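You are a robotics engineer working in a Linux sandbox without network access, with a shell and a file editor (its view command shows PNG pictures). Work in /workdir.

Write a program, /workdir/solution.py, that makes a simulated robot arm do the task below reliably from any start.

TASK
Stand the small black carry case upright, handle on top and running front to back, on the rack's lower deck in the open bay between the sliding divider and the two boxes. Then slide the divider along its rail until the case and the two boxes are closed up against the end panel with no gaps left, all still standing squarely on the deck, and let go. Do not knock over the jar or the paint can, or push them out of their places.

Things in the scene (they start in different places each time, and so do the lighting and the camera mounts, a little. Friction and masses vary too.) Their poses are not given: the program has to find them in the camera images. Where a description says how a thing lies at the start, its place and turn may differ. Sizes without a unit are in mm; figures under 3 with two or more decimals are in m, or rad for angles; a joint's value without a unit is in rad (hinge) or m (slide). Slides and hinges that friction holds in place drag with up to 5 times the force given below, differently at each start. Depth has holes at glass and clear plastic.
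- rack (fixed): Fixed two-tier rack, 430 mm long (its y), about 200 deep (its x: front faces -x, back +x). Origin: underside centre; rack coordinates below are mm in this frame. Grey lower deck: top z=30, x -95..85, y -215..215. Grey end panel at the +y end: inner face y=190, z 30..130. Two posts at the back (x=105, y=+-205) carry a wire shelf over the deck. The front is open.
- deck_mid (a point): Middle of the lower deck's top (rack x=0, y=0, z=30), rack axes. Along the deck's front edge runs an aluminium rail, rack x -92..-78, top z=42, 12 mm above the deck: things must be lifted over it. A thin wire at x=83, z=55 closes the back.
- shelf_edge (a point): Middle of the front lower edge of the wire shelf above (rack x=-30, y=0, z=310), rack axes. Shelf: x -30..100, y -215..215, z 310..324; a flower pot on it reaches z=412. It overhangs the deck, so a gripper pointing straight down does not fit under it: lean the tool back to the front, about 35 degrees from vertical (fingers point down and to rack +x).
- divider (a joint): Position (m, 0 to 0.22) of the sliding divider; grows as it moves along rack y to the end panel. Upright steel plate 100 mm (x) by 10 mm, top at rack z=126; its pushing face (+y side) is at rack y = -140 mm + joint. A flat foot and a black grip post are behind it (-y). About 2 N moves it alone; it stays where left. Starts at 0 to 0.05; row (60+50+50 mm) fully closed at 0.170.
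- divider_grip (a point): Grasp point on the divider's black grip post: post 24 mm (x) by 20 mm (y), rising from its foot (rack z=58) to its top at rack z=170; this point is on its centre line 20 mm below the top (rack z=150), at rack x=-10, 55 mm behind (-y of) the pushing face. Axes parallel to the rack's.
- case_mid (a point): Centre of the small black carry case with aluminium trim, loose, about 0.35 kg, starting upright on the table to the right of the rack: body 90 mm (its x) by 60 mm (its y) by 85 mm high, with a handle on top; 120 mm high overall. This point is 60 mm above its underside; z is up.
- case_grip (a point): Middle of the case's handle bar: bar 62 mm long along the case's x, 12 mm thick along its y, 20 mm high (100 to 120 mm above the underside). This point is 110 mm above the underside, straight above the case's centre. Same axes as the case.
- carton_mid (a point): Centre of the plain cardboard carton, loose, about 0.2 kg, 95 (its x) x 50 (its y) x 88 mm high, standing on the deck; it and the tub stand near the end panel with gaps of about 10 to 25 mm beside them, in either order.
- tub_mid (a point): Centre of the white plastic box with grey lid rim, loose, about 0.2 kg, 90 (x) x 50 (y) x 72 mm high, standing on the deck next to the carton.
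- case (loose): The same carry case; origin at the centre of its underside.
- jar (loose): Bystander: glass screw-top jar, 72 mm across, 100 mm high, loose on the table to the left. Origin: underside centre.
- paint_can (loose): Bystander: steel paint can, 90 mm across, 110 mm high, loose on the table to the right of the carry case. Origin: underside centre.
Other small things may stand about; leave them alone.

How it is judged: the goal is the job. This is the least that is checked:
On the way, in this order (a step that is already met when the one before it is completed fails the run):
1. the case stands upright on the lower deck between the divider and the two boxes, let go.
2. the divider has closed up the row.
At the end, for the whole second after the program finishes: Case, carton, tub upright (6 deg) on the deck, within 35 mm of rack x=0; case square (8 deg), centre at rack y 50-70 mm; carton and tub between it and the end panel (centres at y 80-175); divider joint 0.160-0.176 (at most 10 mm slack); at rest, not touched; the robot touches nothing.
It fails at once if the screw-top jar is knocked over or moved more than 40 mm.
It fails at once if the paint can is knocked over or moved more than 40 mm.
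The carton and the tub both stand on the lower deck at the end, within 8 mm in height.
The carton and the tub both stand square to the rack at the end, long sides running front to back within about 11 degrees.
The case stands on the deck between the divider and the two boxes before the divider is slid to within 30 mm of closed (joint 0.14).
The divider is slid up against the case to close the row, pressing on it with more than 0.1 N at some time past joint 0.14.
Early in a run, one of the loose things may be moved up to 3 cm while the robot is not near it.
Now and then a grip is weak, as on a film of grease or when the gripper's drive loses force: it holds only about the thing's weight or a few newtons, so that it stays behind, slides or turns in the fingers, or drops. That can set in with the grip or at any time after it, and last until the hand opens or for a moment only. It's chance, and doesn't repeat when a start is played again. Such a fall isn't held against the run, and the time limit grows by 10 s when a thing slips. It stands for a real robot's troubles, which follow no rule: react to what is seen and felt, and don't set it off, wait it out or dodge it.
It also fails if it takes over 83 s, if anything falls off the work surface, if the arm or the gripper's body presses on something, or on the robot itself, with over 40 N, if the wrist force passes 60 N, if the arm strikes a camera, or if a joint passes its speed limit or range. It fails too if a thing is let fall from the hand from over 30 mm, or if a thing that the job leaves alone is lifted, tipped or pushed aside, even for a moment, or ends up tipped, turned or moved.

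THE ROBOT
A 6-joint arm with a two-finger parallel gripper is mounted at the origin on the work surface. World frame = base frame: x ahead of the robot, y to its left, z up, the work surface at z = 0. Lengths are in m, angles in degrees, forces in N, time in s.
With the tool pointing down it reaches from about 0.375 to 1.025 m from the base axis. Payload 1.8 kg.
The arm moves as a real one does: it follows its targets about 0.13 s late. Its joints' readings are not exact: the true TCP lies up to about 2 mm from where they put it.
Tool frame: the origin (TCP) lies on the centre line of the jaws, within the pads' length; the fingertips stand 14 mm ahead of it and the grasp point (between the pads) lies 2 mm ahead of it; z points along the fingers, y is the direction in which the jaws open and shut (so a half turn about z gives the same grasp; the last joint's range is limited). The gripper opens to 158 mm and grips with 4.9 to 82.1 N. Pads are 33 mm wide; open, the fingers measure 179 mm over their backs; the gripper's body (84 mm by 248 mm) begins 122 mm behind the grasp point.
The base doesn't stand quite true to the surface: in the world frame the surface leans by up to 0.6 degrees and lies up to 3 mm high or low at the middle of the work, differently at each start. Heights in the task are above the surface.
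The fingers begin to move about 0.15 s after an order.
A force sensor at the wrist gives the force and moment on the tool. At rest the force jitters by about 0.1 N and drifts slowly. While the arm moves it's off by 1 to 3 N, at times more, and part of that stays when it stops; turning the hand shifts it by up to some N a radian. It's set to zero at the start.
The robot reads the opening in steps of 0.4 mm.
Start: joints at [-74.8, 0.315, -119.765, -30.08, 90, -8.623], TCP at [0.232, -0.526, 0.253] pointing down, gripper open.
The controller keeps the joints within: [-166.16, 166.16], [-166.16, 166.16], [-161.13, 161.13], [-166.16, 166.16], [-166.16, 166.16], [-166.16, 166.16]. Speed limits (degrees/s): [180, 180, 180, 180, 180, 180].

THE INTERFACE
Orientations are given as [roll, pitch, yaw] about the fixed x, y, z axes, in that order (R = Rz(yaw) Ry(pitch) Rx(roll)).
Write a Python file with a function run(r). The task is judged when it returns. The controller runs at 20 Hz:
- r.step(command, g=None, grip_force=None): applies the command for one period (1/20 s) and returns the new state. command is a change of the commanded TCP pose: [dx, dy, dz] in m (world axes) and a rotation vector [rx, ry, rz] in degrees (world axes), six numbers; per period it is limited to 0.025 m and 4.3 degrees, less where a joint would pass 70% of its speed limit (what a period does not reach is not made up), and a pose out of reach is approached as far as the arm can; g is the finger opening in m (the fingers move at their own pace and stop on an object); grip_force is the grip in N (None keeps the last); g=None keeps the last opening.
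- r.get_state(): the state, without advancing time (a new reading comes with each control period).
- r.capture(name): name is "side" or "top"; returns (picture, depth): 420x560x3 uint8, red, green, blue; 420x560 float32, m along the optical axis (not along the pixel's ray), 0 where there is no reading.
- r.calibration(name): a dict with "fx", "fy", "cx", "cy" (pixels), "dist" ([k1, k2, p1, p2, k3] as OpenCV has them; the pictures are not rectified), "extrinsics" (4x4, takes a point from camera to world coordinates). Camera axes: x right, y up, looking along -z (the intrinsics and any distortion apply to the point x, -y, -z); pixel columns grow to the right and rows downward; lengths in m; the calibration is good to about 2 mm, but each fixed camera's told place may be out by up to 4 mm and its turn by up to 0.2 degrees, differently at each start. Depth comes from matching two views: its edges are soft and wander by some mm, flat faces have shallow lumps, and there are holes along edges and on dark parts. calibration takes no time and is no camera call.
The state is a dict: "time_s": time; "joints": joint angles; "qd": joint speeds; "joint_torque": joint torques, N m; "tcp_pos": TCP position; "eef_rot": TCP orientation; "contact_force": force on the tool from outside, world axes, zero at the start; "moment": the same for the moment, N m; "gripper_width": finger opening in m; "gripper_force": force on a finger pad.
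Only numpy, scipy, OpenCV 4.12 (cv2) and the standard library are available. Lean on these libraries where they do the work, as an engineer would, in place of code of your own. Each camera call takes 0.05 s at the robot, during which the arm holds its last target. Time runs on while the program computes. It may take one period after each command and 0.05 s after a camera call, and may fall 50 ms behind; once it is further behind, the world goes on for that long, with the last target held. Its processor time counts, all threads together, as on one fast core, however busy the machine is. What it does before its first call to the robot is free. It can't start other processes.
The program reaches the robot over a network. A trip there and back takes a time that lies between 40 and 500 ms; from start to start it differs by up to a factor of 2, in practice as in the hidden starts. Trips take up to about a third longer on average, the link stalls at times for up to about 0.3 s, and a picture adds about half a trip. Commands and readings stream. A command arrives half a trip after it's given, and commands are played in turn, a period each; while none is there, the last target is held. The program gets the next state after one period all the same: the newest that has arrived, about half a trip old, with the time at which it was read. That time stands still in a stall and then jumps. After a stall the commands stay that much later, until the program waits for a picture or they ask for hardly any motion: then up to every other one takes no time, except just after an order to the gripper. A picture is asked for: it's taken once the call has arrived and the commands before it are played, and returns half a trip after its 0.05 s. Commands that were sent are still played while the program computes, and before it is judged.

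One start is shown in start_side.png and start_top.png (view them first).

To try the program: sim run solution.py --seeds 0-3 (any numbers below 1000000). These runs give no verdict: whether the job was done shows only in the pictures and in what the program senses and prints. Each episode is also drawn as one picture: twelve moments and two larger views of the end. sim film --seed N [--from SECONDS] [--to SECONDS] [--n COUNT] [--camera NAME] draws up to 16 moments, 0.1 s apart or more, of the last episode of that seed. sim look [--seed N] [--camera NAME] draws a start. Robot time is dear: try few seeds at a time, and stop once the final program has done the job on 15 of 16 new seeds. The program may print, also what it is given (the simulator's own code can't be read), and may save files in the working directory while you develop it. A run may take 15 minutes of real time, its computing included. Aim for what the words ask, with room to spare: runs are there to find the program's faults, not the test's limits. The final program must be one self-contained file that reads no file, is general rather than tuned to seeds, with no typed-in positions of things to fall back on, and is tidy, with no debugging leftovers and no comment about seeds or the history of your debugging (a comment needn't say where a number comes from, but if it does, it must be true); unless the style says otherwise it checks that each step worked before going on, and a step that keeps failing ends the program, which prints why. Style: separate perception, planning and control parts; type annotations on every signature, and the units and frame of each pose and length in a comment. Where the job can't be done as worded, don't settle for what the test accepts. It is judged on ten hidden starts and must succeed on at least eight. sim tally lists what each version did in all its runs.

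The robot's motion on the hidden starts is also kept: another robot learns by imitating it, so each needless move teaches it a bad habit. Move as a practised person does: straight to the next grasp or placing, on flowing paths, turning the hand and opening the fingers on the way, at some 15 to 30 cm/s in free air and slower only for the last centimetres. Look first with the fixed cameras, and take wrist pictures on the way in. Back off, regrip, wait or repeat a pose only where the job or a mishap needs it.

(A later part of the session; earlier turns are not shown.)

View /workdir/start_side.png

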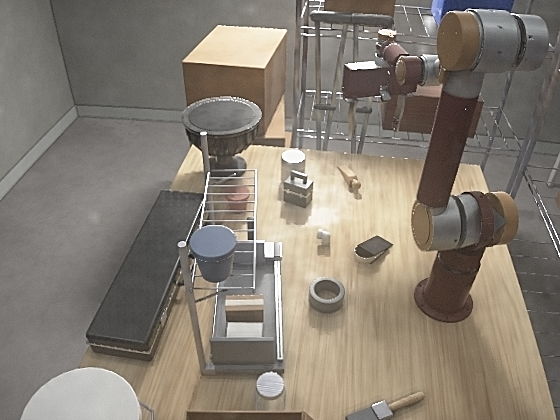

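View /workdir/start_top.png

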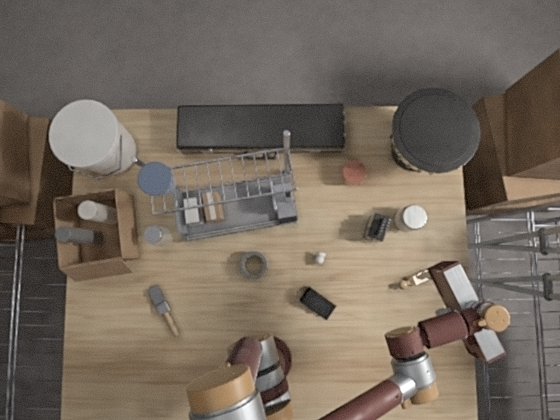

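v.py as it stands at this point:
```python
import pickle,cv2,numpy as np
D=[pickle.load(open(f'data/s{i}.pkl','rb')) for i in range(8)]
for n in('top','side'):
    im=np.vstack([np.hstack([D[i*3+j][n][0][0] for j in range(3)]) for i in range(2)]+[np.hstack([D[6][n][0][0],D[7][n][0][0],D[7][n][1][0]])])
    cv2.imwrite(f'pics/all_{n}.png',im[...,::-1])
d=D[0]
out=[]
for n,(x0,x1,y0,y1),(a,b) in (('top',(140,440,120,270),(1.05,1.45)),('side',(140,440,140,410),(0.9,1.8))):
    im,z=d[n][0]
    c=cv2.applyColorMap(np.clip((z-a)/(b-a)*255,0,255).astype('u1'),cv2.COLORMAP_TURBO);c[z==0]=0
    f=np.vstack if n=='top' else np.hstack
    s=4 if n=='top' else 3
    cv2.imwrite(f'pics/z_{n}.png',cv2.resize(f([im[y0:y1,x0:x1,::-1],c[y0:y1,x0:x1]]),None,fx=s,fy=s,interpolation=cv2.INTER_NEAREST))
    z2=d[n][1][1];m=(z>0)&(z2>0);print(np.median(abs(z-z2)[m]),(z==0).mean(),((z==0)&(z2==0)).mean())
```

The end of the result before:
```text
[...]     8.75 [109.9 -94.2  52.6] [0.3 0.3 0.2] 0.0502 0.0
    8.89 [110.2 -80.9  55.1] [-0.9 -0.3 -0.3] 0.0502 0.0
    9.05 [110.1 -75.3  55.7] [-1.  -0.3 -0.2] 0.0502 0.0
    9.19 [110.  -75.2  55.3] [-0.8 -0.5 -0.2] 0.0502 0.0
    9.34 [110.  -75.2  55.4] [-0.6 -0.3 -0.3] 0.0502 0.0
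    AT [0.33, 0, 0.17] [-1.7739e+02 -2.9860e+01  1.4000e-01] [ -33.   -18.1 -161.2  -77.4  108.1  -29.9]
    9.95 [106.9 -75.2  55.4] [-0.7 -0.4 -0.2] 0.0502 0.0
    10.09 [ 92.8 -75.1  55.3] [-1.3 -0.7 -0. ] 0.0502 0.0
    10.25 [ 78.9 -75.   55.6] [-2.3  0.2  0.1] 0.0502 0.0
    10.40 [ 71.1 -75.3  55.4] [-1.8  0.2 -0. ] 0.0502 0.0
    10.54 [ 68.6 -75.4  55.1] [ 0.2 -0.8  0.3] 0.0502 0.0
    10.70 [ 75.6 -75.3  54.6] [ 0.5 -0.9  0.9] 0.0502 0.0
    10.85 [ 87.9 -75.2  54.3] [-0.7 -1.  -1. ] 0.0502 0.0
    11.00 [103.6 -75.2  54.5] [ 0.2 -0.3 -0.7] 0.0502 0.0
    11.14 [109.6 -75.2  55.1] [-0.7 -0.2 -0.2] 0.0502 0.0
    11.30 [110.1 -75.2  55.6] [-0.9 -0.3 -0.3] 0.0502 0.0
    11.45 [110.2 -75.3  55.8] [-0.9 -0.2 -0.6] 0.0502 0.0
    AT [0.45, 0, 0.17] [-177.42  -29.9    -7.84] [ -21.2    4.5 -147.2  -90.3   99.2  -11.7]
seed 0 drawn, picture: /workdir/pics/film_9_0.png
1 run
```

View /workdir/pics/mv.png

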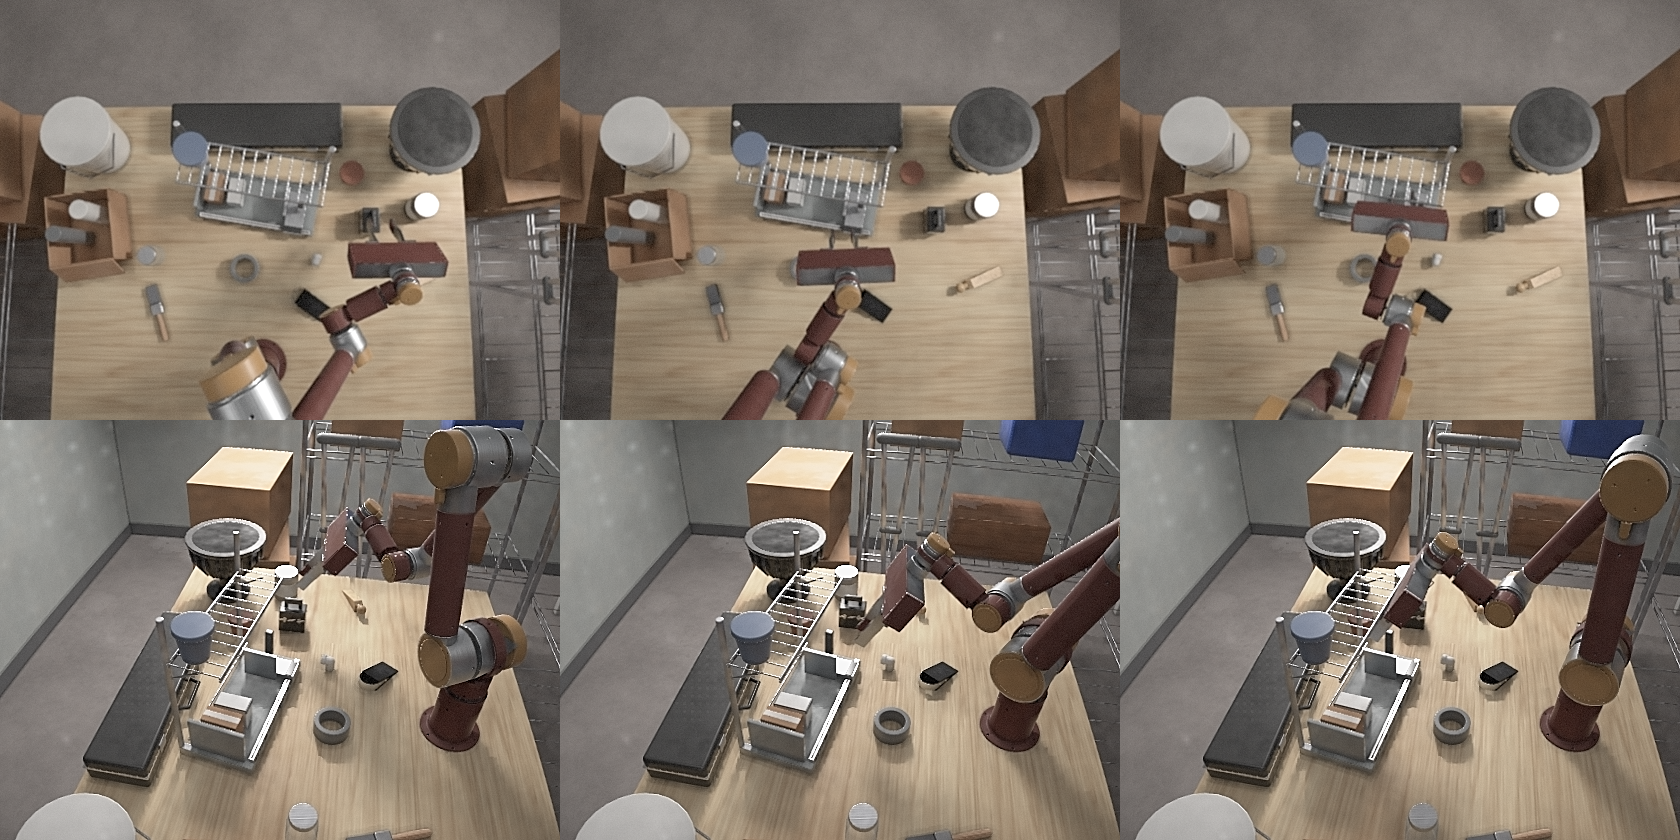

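```bash
cd /workdir; cat > kin.py <<'E'
import pickle,numpy as np,itertools
from scipy.spatial.transform import Rotation as Ro
L,I=pickle.load(open('data/mv.pkl','rb'))
Q=np.radians([s['joints'] for _,s in L]);P=np.array([s['tcp_pos'] for _,s in L]);R=Ro.from_euler('xyz',[s['eef_rot'] for _,s in L],degrees=True)
rz=lambda a:Ro.from_rotvec(np.outer(a,[0,0,1]));ry=lambda a:Ro.from_rotvec(np.outer(a,[0,1,0]))
res=[]
for s in itertools.product((1,-1),repeat=5):
    R1=rz(Q[:,0]);R2=R1*ry(s[0]*Q[:,1]);R3=R2*ry(s[1]*Q[:,2]);R4=R3*ry(s[2]*Q[:,3]);R5=R4*rz(s[3]*Q[:,4]);R6=R5*ry(s[4]*Q[:,5])
    E=R6.inv()*R;e=(E*E[0].inv()).magnitude().max()
    z=[0,0,1.];A=np.stack([R1.apply(z),R2.apply(z),R3.apply(z),R1.apply([0,1.,0]),R4.apply(z),R.apply(z)],-1).reshape(-1,6)
    c=np.linalg.lstsq(A,P.ravel())[0];res.append((e,abs(A@c-P.ravel()).max(),s,c.round(4),E[0].as_matrix().round(2)))
res.sort(key=lambda x:x[0]);print(res[0]);print(res[1][:3])
d1,a2,a3,d4,d5,d6=res[0][3]
def elbow(p,yaw,lean):
    z=Ro.from_euler('xyz',[180,-lean,yaw],degrees=True).apply([0,0,1]);w=p-d6*z
    q1=np.arctan2(w[1],w[0])-np.arcsin(d4/np.hypot(*w[:2]));n=np.array([-np.sin(q1),np.cos(q1),0]);a=np.cross(z,n);a/=np.linalg.norm(a)
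    v=w-d5*a-d4*n-[0,0,d1];return np.degrees(np.arccos(np.clip((v@v-a2**2-a3**2)/2/a2/a3,-1,1)))
print(elbow(np.array([.47,-.38,.2]),0,35))
for y in(-.15,0,.1):
 for z in (.17,.2):
  print('y,z',y,z)
  for lean in(0,10,20,25,30,35): print(lean,[round(elbow(np.array([x,y,z]),0,lean)) for x in np.arange(.36,.57,.02)])
E
python3 kin.py
```

```text
(np.float64(1.9460597736562614e-15), np.float64(9.43689570931383e-16), (1, -1, 1, 1, -1), array([0.3041, 0.4517, 0.423 , 0.0862, 0.2   , 0.2913]), array([[-0., -1.,  0.],
       [-0., -0., -1.],
       [ 1., -0., -0.]]))
(np.float64(0.6522398768275699), np.float64(0.19582222896460308), (-1, -1, 1, 1, -1))
140.44800309323534
y,z -0.15 0.17
0 [148, 146, 144, 142, 140, 138, 135, 133, 130, 128, 125]
10 [156, 154, 152, 150, 148, 146, 143, 141, 138, 136, 133]
20 [163, 161, 160, 157, 155, 153, 151, 148, 146, 143, 141]
25 [167, 165, 163, 161, 159, 156, 154, 151, 149, 146, 144]
30 [170, 169, 167, 164, 162, 159, 157, 154, 152, 149, 146]
35 [174, 172, 170, 167, 165, 162, 159, 157, 154, 151, 148]
y,z -0.15 0.2
0 [146, 144, 142, 140, 138, 135, 133, 131, 128, 126, 123]
10 [153, 151, 150, 148, 146, 143, 141, 139, 136, 134, 132]
20 [160, 159, 157, 155, 153, 151, 149, 147, 144, 142, 139]
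25 [164, 162, 161, 159, 157, 155, 152, 150, 148, 145, 143]
30 [167, 166, 164, 162, 160, 158, 156, 153, 151, 148, 146]
35 [171, 170, 168, 166, 164, 161, 159, 156, 153, 151, 148]
y,z 0 0.17
0 [152, 150, 147, 145, 143, 140, 138, 136, 133, 130, 128]
10 [160, 158, 156, 154, 151, 149, 147, 144, 141, 139, 136]
20 [168, 166, 164, 162, 159, 157, 154, 152, 149, 146, 144]
25 [173, 171, 168, 166, 163, 160, 158, 155, 152, 150, 147]
30 [178, 175, 172, 169, 166, 163, 161, 158, 155, 152, 149]
35 [180, 180, 175, 171, 168, 166, 163, 160, 157, 154, 151]
y,z 0 0.2
0 [148, 147, 145, 143, 140, 138, 136, 133, 131, 128, 126]
10 [157, 155, 153, 151, 149, 147, 144, 142, 140, 137, 135]
20 [165, 163, 162, 159, 157, 155, 153, 150, 148, 145, 142]
25 [169, 168, 166, 164, 161, 159, 156, 154, 151, 149, 146]
30 [173, 172, 170, 167, 165, 162, 160, 157, 154, 152, 149]
35 [180, 177, 174, 171, 168, 165, 162, 160, 157, 154, 151]
y,z 0.1 0.17
0 [150, 148, 146, 144, 142, 139, 137, 134, 132, 129, 126]
10 [158, 156, 154, 152, 150, 148, 145, 143, 140, 138, 135]
20 [167, 165, 162, 160, 158, 155, 153, 150, 148, 145, 142]
25 [171, 168, 166, 164, 161, 158, 156, 153, 151, 148, 145]
30 [175, 172, 169, 166, 164, 161, 158, 156, 153, 150, 148]
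35 [177, 174, 171, 168, 165, 163, 160, 157, 155, 152, 149]
y,z 0.1 0.2
0 [147, 145, 143, 141, 139, 137, 135, 132, 130, 127, 125]
10 [155, 154, 152, 150, 148, 145, 143, 141, 138, 136, 133]
20 [164, 162, 160, 158, 156, 153, 151, 149, 146, 144, 141]
25 [168, 166, 164, 162, 159, 157, 155, 152, 150, 147, 144]
30 [172, 170, 168, 165, 163, 160, 158, 155, 152, 150, 147]
35 [176, 173, 171, 168, 165, 163, 160, 157, 155, 152, 149]
```

```bash
cd /workdir; ls data; cat > p1.py <<'E'
"""Stand the carry case in the rack's open bay, then close the row with the divider.

Lengths are in m, angles in rad, forces in N and times in s unless marked otherwise.
Frames:
  world  the robot's base frame.
  table  world x and y, with z measured from the (slightly leaning) work surface.
  rack   origin at the rack's underside centre, +x to its back, +y to the end panel.
  body   a thing's own frame, origin at the centre of its underside.
"""
from __future__ import annotations

from dataclasses import dataclass, replace
from typing import Any, Callable, Sequence

import cv2
import numpy as np
from scipy import ndimage
from scipy.optimize import least_squares
from scipy.spatial.transform import Rotation

cv2.setNumThreads(1)

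Array = np.ndarray


class StepFailed(Exception):
    """A step of the job cannot be completed; the message says why."""


# ======================================================================================
# Geometry
# ======================================================================================

def blocks(*extents: Sequence[float]) -> Array:
    """Shape from blocks (x0, x1, y0, y1, z0, z1) in mm -> (n, 3, 2) in m, body frame."""
    return np.array(extents, np.float32).reshape(-1, 3, 2) / 1000


RACK = blocks((-95, 85, -215, 215, 0, 30),        # deck
              (-92, -78, -205, 190, 30, 42),      # rail
              (-70, 85, 190, 202, 30, 130))       # end panel
SHELF = blocks((-36, 110, -221, 221, 310, 324))   # rack frame, with a margin
DIVIDER = blocks((-50, 50, -10, 0, 34, 126),      # plate; origin below its pushing face
                 (-98, 40, -72, 0, 34, 58),       # foot
                 (-22, 2, -65, -45, 58, 170))     # grip post
CASE = blocks((-45, 45, -30, 30, 0, 85),          # body
              (-31, 31, -6, 6, 100, 120),         # handle bar
              (-31, -23, -6, 6, 85, 100), (23, 31, -6, 6, 85, 100))
CARTON = blocks((-47.5, 47.5, -25, 25, 0, 88))
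TUB = blocks((-45, 45, -25, 25, 0, 72))

DECK_Z = 0.030            # m, rack z of the deck's top
PANEL_Y = 0.190           # m, rack y of the end panel's inner face
FACE_Y = -0.140           # m, rack y of the divider's pushing face at joint 0
CLOSED_JOINT = 0.170      # m, divider joint with the row closed


@dataclass(frozen=True)
class Body:
    """A rigid thing and its pose."""
    shape: Array          # m, blocks in the body frame
    position: Array       # m, body origin in the table frame
    axes: Array           # 3x3, body axes in the table frame

    @property
    def yaw(self) -> float:
        """Heading of the body's x axis, rad, table frame."""
        return float(np.arctan2(self.axes[1, 0], self.axes[0, 0]))

    def to_table(self, points: Array | Sequence[float]) -> Array:
        """Points in m, body frame -> table frame."""
        return np.asarray(points) @ self.axes.T + self.position

    def to_body(self, points: Array | Sequence[float]) -> Array:
        """Points in m, table frame -> body frame."""
        return (np.asarray(points) - self.position) @ self.axes

    def carrying(self, shape: Array, offset: Sequence[float]) -> Body:
        """Another thing, parallel to this one, at `offset` (m, this body's frame)."""
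        return Body(shape, self.to_table(offset), self.axes)

    def moved(self, change: Array) -> Body:
        """Shifted by change[:3] (m) and turned by change[3:] (rad), body frame."""
        return Body(self.shape, self.to_table(change[:3]),
                    self.axes @ cv2.Rodrigues(change[3:])[0])

    def corners(self) -> Array:
        """Corners of all blocks, m, table frame."""
        return self.to_table([(x, y, z) for xs, ys, zs in self.shape
                              for x in xs for y in ys for z in zs])


def about_z(yaw: float) -> Array:
    """Rotation matrix of a turn by `yaw` (rad) about the vertical."""
    return Rotation.from_euler("z", yaw).as_matrix()


def wrap_half_turn(angle: float) -> float:
    """The angle (rad) modulo a half turn, nearest to zero."""
    return (angle + np.pi / 2) % np.pi - np.pi / 2


# ======================================================================================
# Perception
# ======================================================================================

AREA_LOW = np.array([0.20, -0.65])    # m, table xy: corners of the searched work area
AREA_HIGH = np.array([0.85, 0.50])
AREA_MID = (AREA_LOW + AREA_HIGH) / 2
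CELL = 0.005                          # m, cell of the height map
DEPTH_BLUR = 1.3                      # pixels, softness of edges in the depth pictures
DEPTH_TOLERANCE = 0.012               # m, a depth reading this close agrees with a model


@dataclass(frozen=True)
class View:
    """One picture. A pixel's point is origin + depth * ray (m, table frame)."""
    camera: Camera
    grey: Array           # brightness, 0..255
    depth: Array          # m along the optical axis, 0 without a reading

    def points(self) -> Array:
        """The point of every pixel, m, table frame."""
        return self.camera.origin + self.depth[..., None] * self.camera.rays


class Camera:
    """A fixed depth camera, levelled on the work surface by its first picture."""

    def __init__(self, robot: Any, name: str) -> None:
        cal = robot.calibration(name)
        self.robot, self.name = robot, name
        self.matrix = np.array([[cal["fx"], 0, cal["cx"]], [0, cal["fy"], cal["cy"]], [0, 0, 1]])
        self.distortion = np.asarray(cal["dist"], float)
        extrinsics = np.asarray(cal["extrinsics"], float)
        # Pose (m, OpenCV camera axes): world frame until levelled, then table frame.
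        self.origin = extrinsics[:3, 3].astype(np.float32)
        self.axes = extrinsics[:3, :3] * [1, -1, -1]
        self.rays: Array | None = None
        self.depth_scale = 1.0
        self.surface = np.zeros(3)    # dz/dx, dz/dy and z (m) at AREA_MID, world frame

    def look(self) -> View:
        """Take a picture."""
        picture, depth = self.robot.capture(self.name)
        if self.rays is None:
            self._level(depth)
        return View(self, picture.max(axis=2), depth * np.float32(self.depth_scale))

    def _level(self, depth: Array) -> None:
        """Fit the work surface in `depth` (m) and move the camera to the table frame."""
        rows, cols = np.indices(depth.shape, np.float32)
        flat = cv2.undistortPoints(np.dstack([cols, rows]).reshape(-1, 1, 2),
                                   self.matrix, self.distortion).reshape(*depth.shape, 2)
        points = (self.origin + depth[::4, ::4, None] * cv2.transform(flat[::4, ::4], self.axes))
        points = points[in_area(points) & (np.abs(points[..., 2]) < 0.025)]
        if len(points) < 200:
            raise StepFailed(f"the {self.name} camera does not see the work surface")
        design = np.c_[points[:, :2] - AREA_MID, np.ones(len(points))]
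        self.surface = least_squares(lambda plane: design @ plane - points[:, 2],
                                     [0, 0, np.median(points[:, 2])],
                                     loss="cauchy", f_scale=0.004).x
        shear = np.eye(3)
        shear[2, :2] = -self.surface[:2]
        self.axes = shear @ self.axes
        self.origin[2] -= self.surface[:2] @ (self.origin[:2] - AREA_MID)
        self.depth_scale = self.origin[2] / (self.origin[2] - self.surface[2])
        self.rays = cv2.transform(flat, self.axes)

    def window(self, points: Array, margin: int) -> tuple[slice, slice]:
        """Rows and columns covering `points` (m, table frame) plus `margin` pixels."""
        local = (points - self.origin) @ np.linalg.inv(self.axes).T
        pixels = cv2.projectPoints(local, np.zeros(3), np.zeros(3),
                                   self.matrix, self.distortion)[0][:, 0, ::-1]
        size = np.array(self.rays.shape[:2])
        low = np.clip(pixels.min(axis=0) - margin, 0, size - 2).astype(int)
        high = np.clip(pixels.max(axis=0) + margin, low + 2, size).astype(int)
        return slice(low[0], high[0]), slice(low[1], high[1])


def in_area(points: Array) -> Array:
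    """Which points (m, table frame) lie over the work area."""
    x, y = points[..., 0], points[..., 1]
    return (x > AREA_LOW[0]) & (x < AREA_HIGH[0]) & (y > AREA_LOW[1]) & (y < AREA_HIGH[1])


class Patch:
    """The part of a view around some bodies, to be compared with models of them."""

    def __init__(self, view: View, bodies: Sequence[Body], others: Sequence[Body]) -> None:
        corners = np.vstack([body.corners() for body in bodies])
        window = view.camera.window(corners, margin=7)
        self.depth = view.depth[window]
        self.origin = view.camera.origin
        rays = view.camera.rays[window]
        self.rays = np.ascontiguousarray(rays.reshape(-1, 3).T)
        self.backdrop = -self.origin[2] / rays[..., 2]
        for other in others:
            self.backdrop = np.minimum(self.backdrop, self.cast(other))
        # Leave out what lies behind the arm or the wire shelf.
        height = self.origin[2] + self.depth * rays[..., 2]
        hidden = ndimage.binary_dilation(
            (self.depth > 0) & (height > max(corners[:, 2].max() + 0.03, 0.15)), iterations=3)
        for body in (*bodies, *others):
            if body.shape is RACK:
                near_wire = ndimage.binary_dilation(self.depth == 0, iterations=2)
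                hidden |= near_wire & np.isfinite(self.cast(replace(body, shape=SHELF)))
        self.used = (self.depth > 0) & ~hidden

    def cast(self, body: Body) -> Array:
        """Depth picture of a body (m, infinite where the rays miss it)."""
        inverse = 1 / (body.axes.T.astype(np.float32) @ self.rays + np.float32(1e-12))
        depth = np.full(self.depth.size, np.inf, np.float32)
        for block in body.shape - body.to_body(self.origin).astype(np.float32)[:, None]:
            low, high = block[:, :1] * inverse, block[:, 1:] * inverse
            enter, leave = np.minimum(low, high).max(axis=0), np.maximum(low, high).min(axis=0)
            np.minimum(depth, enter, out=depth, where=enter < leave)
        return depth.reshape(self.depth.shape)

    def error(self, casts: Sequence[Array]) -> Array:
        """Modelled minus measured depth (m) at the used pixels."""
        model = cv2.GaussianBlur(np.minimum.reduce([self.backdrop, *casts]), (0, 0), DEPTH_BLUR)
        return (model - self.depth)[self.used]


FLAT, ALONG_Y, FREE = [0, 1, 5], [1], [0, 1, 2, 3, 4, 5]   # pose changes open to a fit


def fit(views: Sequence[View], body: Body, others: Sequence[Body], freedom: list[int],
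        rounds: int = 7) -> Body:
    """Refine a body's pose until its modelled depth, among `others`, matches the views."""
    patches = [Patch(view, [body], others) for view in views]
    radius = float(np.abs(body.shape).max())
    unit = np.diag([0.002] * 3 + [0.003 / radius] * 3)[freedom]   # about a pixel each

    def errors(change: Array) -> Array:
        moved = body.moved(change @ unit)
        return np.concatenate([p.error([p.cast(moved)]) for p in patches]).astype(float)

    def slopes(change: Array) -> Array:
        return np.column_stack([(errors(change + step) - errors(change - step)) / 2
                                for step in np.eye(len(freedom))])

    if not any(patch.used.any() for patch in patches):
        return body
    change = np.zeros(len(freedom))
    for _ in range(rounds):   # reweighted Gauss-Newton: the cost is a staircase in the pose
        error, slope = errors(change), slopes(change)
        weighted = slope.T / (1 + (error / DEPTH_TOLERANCE) ** 2)
        step = np.linalg.lstsq(weighted @ slope, -weighted @ error, rcond=None)[0]
        change += np.clip(1.4 * step, -3, 3)
        if np.abs(step).max() < 0.12:
            break
    return body.moved(change @ unit)


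def agreement(views: Sequence[View], body: Body, others: Sequence[Body]) -> float:
    """Share of the body's visible pixels whose depth agrees with the model."""
    good = seen = 0
    for view in views:
        patch = Patch(view, [body], others)
        cast = patch.cast(body)
        error = patch.error([cast])[ndimage.binary_erosion(cast < patch.backdrop)[patch.used]]
        good += int(np.sum(np.abs(error) < DEPTH_TOLERANCE))
        seen += error.size
    return good / max(seen, 60)


def best_guess(views: Sequence[View], guesses: Sequence[Sequence[Body]],
               others: Sequence[Body]) -> Sequence[Body]:
    """Of several arrangements of bodies, the one that matches the views best."""
    bodies = {id(body): body for guess in guesses for body in guess}
    costs = np.zeros(len(guesses))
    for view in views:
        patch = Patch(view, list(bodies.values()), others)
        casts = {key: patch.cast(body) for key, body in bodies.items()}
        costs += [np.minimum(np.abs(patch.error([casts[id(body)] for body in guess])),
                             2 * DEPTH_TOLERANCE).sum() for guess in guesses]
    return guesses[int(np.argmin(costs))]


def height_map(view: View) -> tuple[Array, Array]:
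    """Height (m, table frame; NaN if unseen) and brightness per cell of the work area."""
    points = view.points()
    keep = (view.depth > 0) & in_area(points) & (points[..., 2] < 0.20)
    points, grey = points[keep], view.grey[keep]
    order = np.argsort(points[:, 2])
    cells = tuple(np.rint((points[order, :2] - AREA_LOW) / CELL).astype(int).T)
    maps = np.full((2, *np.rint((AREA_HIGH - AREA_LOW) / CELL + 1).astype(int)), np.nan)
    maps[0][cells], maps[1][cells] = points[order, 2], grey[order]
    return maps[0], maps[1]


def match_pattern(layers: Sequence[Array], pattern: Callable[[Array, Array], Sequence[Array]],
                  radius: float, yaws: Array) -> tuple[Array, Array]:
    """Position (m) and axes, table frame, at which a pattern covers the map layers best.

    `pattern` gives one mask per layer for body-frame x and y (m) up to `radius` (m).
    """
    reach = int(radius / CELL)
    x, y = np.mgrid[-reach:reach + 1, -reach:reach + 1] * CELL
    scores = []
    for yaw in yaws:
        masks = pattern(x * np.cos(yaw) + y * np.sin(yaw), y * np.cos(yaw) - x * np.sin(yaw))
        scores.append(sum(cv2.filter2D(layer.astype(np.float32), -1, np.float32(mask / mask.sum()),
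                                       borderType=cv2.BORDER_CONSTANT)
                          for layer, mask in zip(layers, masks)))
    turn, *cell = np.unravel_index(np.argmax(scores), np.shape(scores))
    return np.r_[AREA_LOW + np.array(cell) * CELL, 0.0], about_z(yaws[turn])


@dataclass(frozen=True)
class Row:
    """The rack with its divider and the two boxes."""
    rack: Body
    divider: Body
    carton: Body
    tub: Body

    @property
    def bodies(self) -> list[Body]:
        """All four things."""
        return [self.rack, self.divider, self.carton, self.tub]

    @property
    def joint(self) -> float:
        """Position of the divider on its rail, m."""
        return float(self.rack.to_body(self.divider.position)[1] - FACE_Y)

    @property
    def bay(self) -> tuple[float, float]:
        """Rack y (m) of the divider's face and of the nearest corner of the boxes."""
        corners = self.rack.to_body(np.vstack([self.carton.corners(), self.tub.corners()]))
        return FACE_Y + self.joint, float(corners[:, 1].min())


def guess_rack(top: View) -> Body:
    """Rough rack pose: a strip at deck height, bare table before it, the boxes behind."""
    def pattern(x: Array, y: Array) -> list[Array]:
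        return [(x > -0.095) & (x < -0.055) & (np.abs(y) < 0.215),
                (x > -0.125) & (x < -0.100) & (np.abs(y) < 0.215),
                (x > -0.095) & (x < -0.040) & (np.abs(np.abs(y) - 0.235) < 0.015),
                (np.abs(x) < 0.045) & (y > 0.070) & (y < 0.200)]

    height, _ = height_map(top)
    deck = (height > 0.018) & (height < 0.065)
    bare = (height < 0.015).astype(float) - deck
    tall = (height > 0.085) & (height < 0.140)
    return Body(RACK, *match_pattern([3.0 * deck, bare, 0.5 * bare, tall], pattern, 0.27,
                                     np.radians(np.arange(-30, 31, 4))))


def find_boxes(views: Sequence[View], rack: Body) -> tuple[Body, Body]:
    """The carton and the tub on the deck, in whichever order they stand."""
    places = np.arange(0.025, 0.170, 0.014)   # m, rack y
    cartons, tubs = ([rack.carrying(shape, (0, y, DECK_Z)) for y in places]
                     for shape in (CARTON, TUB))
    carton, tub = best_guess(views, [(c, t) for a, c in zip(places, cartons)
                                     for b, t in zip(places, tubs) if abs(a - b) > 0.05], [rack])
    carton = fit(views, carton, [rack, tub], FLAT)
    return carton, fit(views, tub, [rack, carton], FLAT)


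def find_divider(views: Sequence[View], rack: Body, others: Sequence[Body]) -> Body:
    """The divider, anywhere along its rail."""
    guesses = [[rack.carrying(DIVIDER, (0, FACE_Y + joint, 0))]
               for joint in np.arange(0, CLOSED_JOINT + 0.011, 0.01)]
    divider, = best_guess(views, guesses, [rack, *others])
    return fit(views, divider, [rack, *others], ALONG_Y)


def find_row(views: Sequence[View]) -> Row:
    """Locate the rack and its contents, and bring the cameras to agree on the rack."""
    rack = guess_rack(views[0])
    boxes = find_boxes(views[:1], rack)
    divider = find_divider(views[:1], rack, boxes)
    fits = [fit([view], rack, [divider, *boxes], FLAT) for view in views]
    rack = Body(RACK, np.mean([f.position for f in fits], axis=0),
                about_z(np.mean([f.yaw for f in fits])))
    for view, seen in zip(views, fits):
        view.camera.origin += rack.position - seen.position
    row = Row(rack, find_divider(views, rack, boxes), *boxes)
    if agreement(views, rack, row.bodies[1:]) < 0.6:
        raise StepFailed("the rack was not found")
    return row


def guess_standing_case(top: View, rack: Body) -> Body:
    """Rough pose of the case on the table: a dark, free-standing block with a ridge."""
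    def pattern(x: Array, y: Array) -> list[Array]:
        outside = np.maximum(np.abs(x) - 0.045, np.abs(y) - 0.030)
        return [outside < 0, (np.abs(x) < 0.028) & (np.abs(y) < 0.006),
                (outside > 0.006) & (outside < 0.020)]

    height, grey = height_map(top)
    raised = (height > 0.070) & (height < 0.130)
    dark = grey < 0.7 * np.median(grey[height < 0.01])
    ridge = (height > 0.100) & (height < 0.130)
    return Body(CASE, *match_pattern([raised * (1.0 + dark), 0.5 * ridge, -2.0 * (height > 0.06)],
                                     pattern, 0.085, np.radians(np.arange(-90, 90, 10))))
E
cat > tp.py <<'E'
import pickle,time,sys,cv2,numpy as np
import p1 as S
class R:
    def __init__(s,d,k):s.d=d;s.k=k
    def calibration(s,n):return s.d['cal'][n]
    def capture(s,n):return s.d[n][s.k]
def draw(cam,im,bodies,s=4):
    w=cam.window(np.vstack([b.corners() for b in bodies]),12)
    im=cv2.resize(im[...,::-1],None,fx=s,fy=s,interpolation=cv2.INTER_CUBIC)
    for b,c in zip(bodies,[(0,255,0),(0,0,255),(255,0,0),(255,255,0),(0,255,255)]):
        p=(cv2.projectPoints((b.corners()-cam.origin)@np.linalg.inv(cam.axes).T,np.zeros(3),np.zeros(3),cam.matrix,cam.distortion)[0][:,0]+.5)*s-.5
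        for q in p.reshape(-1,8,2):
            for i in range(8):
                for k in(1,2,4):
                    if not i&k and (k==1 or i&1):cv2.line(im,tuple(np.rint(q[i]).astype(int).tolist()),tuple(np.rint(q[i|k]).astype(int).tolist()),c,1)
    o=np.zeros((800,900,3),'u1');c=im[w[0].start*s:w[0].stop*s,w[1].start*s:w[1].stop*s][:800,:900];o[:c.shape[0],:c.shape[1]]=c;return o
f=lambda b:'(%.1f %.1f %.1f)'%(*b.position[:2]*1000,np.degrees(b.yaw))
if __name__=='__main__':
  ims=[]
  for i in range(8):
    d=pickle.load(open(f'data/s{i}.pkl','rb'))
    for k in (0,1):
        r=R(d,k);t=time.process_time();C=[S.Camera(r,n) for n in('top','side')];V=[c.look() for c in C];t1=time.process_time();o=C[0].origin.copy()
        g=S.guess_rack(V[0]);t1b=time.process_time();row=S.find_row(V);t2=time.process_time()
        c0=S.guess_standing_case(V[0],row.rack);c=S.fit(V[:1],c0,row.bodies,S.FLAT);t3=time.process_time();cs=S.fit(V[1:],c,row.bodies,S.FLAT)
        print(i,'g',f(g),'rack',f(row.rack),[round(np.degrees(S.fit([v],row.rack,row.bodies[1:],S.FLAT).yaw).item(),1) for v in V],'shift',((C[0].origin-o)*1000)[:2].round(1),'j',[round((row.rack.to_body(S.find_divider([v],row.rack,row.bodies[2:]).position)[1].item()+.14)*1000,1) for v in V],'bay',np.round(np.array(row.bay)*1000),'case',f(c0),f(c),f(cs),'ag %.2f %.2f'%(S.agreement(V,row.rack,row.bodies[1:]),S.agreement(V[:1],c,row.bodies)),'t %.2f %.2f %.2f'%(t1-t,t2-t1b,t3-t2))
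    ims.append(np.vstack([draw(C[0],d['top'][k][0],row.bodies+[c])[:420],draw(C[1],d['side'][k][0],row.bodies+[c])]))
  cv2.imwrite('pics/o.png',np.hstack([ims[4],ims[7]]))
E
OMP_NUM_THREADS=1 OPENBLAS_NUM_THREADS=1 python3 tp.py
```

View /workdir/pics/o.png

```text
mv.pkl
s0.pkl
s1.pkl
s2.pkl
s3.pkl
s4.pkl
s5.pkl
s6.pkl
s7.pkl
0 g (585.0 20.0 -10.0) rack (579.3 17.4 -10.0) [-10.1, -9.7] shift [-4.2 -0.8] j [37.5, 40.0] bay [-101.   49.] case (500.0 -380.0 0.0) (500.6 -381.6 1.8) (499.5 -380.1 -4.7) ag 0.96 0.97 t 0.06 0.17 0.12
0 g (585.0 20.0 -10.0) rack (578.6 17.7 -10.2) [-10.2, -9.8] shift [-3.7 -0.8] j [37.1, 39.2] bay [-101.   49.] case (500.0 -385.0 0.0) (501.0 -382.8 0.7) (499.1 -379.6 -5.3) ag 0.94 0.96 t 0.06 0.17 0.13
1 g (530.0 120.0 10.0) rack (533.6 110.9 9.8) [9.8, 9.7] shift [ 0.6 -3.8] j [14.8, 15.6] bay [-125.   52.] case (490.0 -325.0 0.0) (489.7 -322.6 8.1) (487.9 -323.7 5.4) ag 0.93 0.91 t 0.06 0.16 0.12
1 g (530.0 115.0 10.0) rack (534.2 111.0 9.7) [9.7, 9.4] shift [-0.2 -3.1] j [14.5, 15.8] bay [-125.   53.] case (490.0 -320.0 0.0) (488.4 -322.1 9.2) (487.8 -323.8 11.2) ag 0.94 0.88 t 0.05 0.16 0.12
2 g (580.0 45.0 -10.0) rack (581.7 46.3 -8.1) [-8.4, -8.0] shift [-0.1  2.4] j [26.9, 28.7] bay [-112.   41.] case (520.0 -310.0 0.0) (517.3 -307.1 9.7) (517.2 -306.8 11.1) ag 0.96 0.88 t 0.05 0.16 0.12
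2 g (580.0 40.0 -10.0) rack (581.7 45.4 -8.3) [-8.4, -8.3] shift [-0.4  3.1] j [28.4, 29.4] bay [-111.   44.] case (515.0 -310.0 0.0) (516.4 -308.1 12.2) (517.3 -311.0 13.3) ag 0.96 0.81 t 0.05 0.16 0.12
3 g (590.0 50.0 2.0) rack (590.1 50.5 2.2) [2.2, 2.2] shift [-2.2  0.6] j [0.6, 3.7] bay [-138.   39.] case (460.0 -290.0 0.0) (462.3 -288.1 5.9) (462.1 -292.4 5.7) ag 0.93 0.83 t 0.05 0.16 0.13
3 g (590.0 50.0 2.0) rack (590.7 51.3 2.1) [2.2, 2.0] shift [-2.4 -0.1] j [-1.2, 4.1] bay [-140.   41.] case (465.0 -290.0 0.0) (461.9 -288.6 -0.4) (463.9 -288.4 3.6) ag 0.93 0.91 t 0.05 0.15 0.12
4 g (615.0 55.0 -10.0) rack (617.4 55.2 -8.6) [-9.0, -8.4] shift [1.1 0.2] j [26.0, 27.1] bay [-113.   49.] case (515.0 -380.0 20.0) (515.8 -380.2 20.8) (515.9 -380.4 20.6) ag 0.95 0.95 t 0.05 0.16 0.11
4 g (615.0 55.0 -10.0) rack (617.7 55.5 -8.5) [-8.2, -8.8] shift [0.3 0.7] j [27.1, 29.6] bay [-111.   49.] case (515.0 -380.0 20.0) (514.5 -380.5 20.9) (517.5 -378.1 17.5) ag 0.96 0.95 t 0.05 0.15 0.11
5 g (590.0 50.0 -2.0) rack (586.2 47.0 -4.3) [-3.6, -4.3] shift [-1.8 -0.1] j [-2.5, 2.8] bay [-139.   47.] case (475.0 -335.0 0.0) (471.9 -331.6 6.6) (477.7 -334.1 5.5) ag 0.97 0.86 t 0.05 0.14 0.11
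5 g (590.0 50.0 -2.0) rack (586.6 46.9 -3.8) [-3.1, -3.9] shift [-1.5  0.1] j [-0.4, 1.1] bay [-139.   46.] case (470.0 -330.0 0.0) (473.0 -331.9 4.2) (480.5 -334.7 5.5) ag 0.95 0.95 t 0.04 0.14 0.11
6 g (560.0 85.0 -2.0) rack (564.3 84.7 -2.4) [-2.4, -2.7] shift [0.9 0.4] j [45.3, 47.7] bay [-94.  40.] case (500.0 -315.0 0.0) (498.4 -315.3 -1.4) (498.8 -315.5 -1.2) ag 0.97 0.90 t 0.04 0.15 0.11
6 g (565.0 80.0 -2.0) rack (564.2 84.3 -2.5) [-2.4, -2.6] shift [0.4 0.4] j [46.5, 47.9] bay [-92.  40.] case (505.0 -315.0 0.0) (502.2 -315.7 1.5) (499.0 -314.5 0.0) ag 0.96 0.87 t 0.05 0.15 0.11
7 g (540.0 140.0 -6.0) rack (539.3 137.4 -4.7) [-4.9, -4.6] shift [ 0.9 -0.8] j [11.8, 12.3] bay [-128.   41.] case (495.0 -370.0 0.0) (498.2 -370.8 8.0) (498.0 -369.6 7.3) ag 0.96 1.00 t 0.05 0.15 0.11
7 g (535.0 140.0 -6.0) rack (539.3 137.4 -4.8) [-5.1, -4.7] shift [ 1.5 -0.7] j [11.4, 11.0] bay [-129.   42.] case (500.0 -370.0 0.0) (498.4 -369.7 4.2) (500.8 -369.2 9.3) ag 0.95 0.93 t 0.05 0.15 0.11
```

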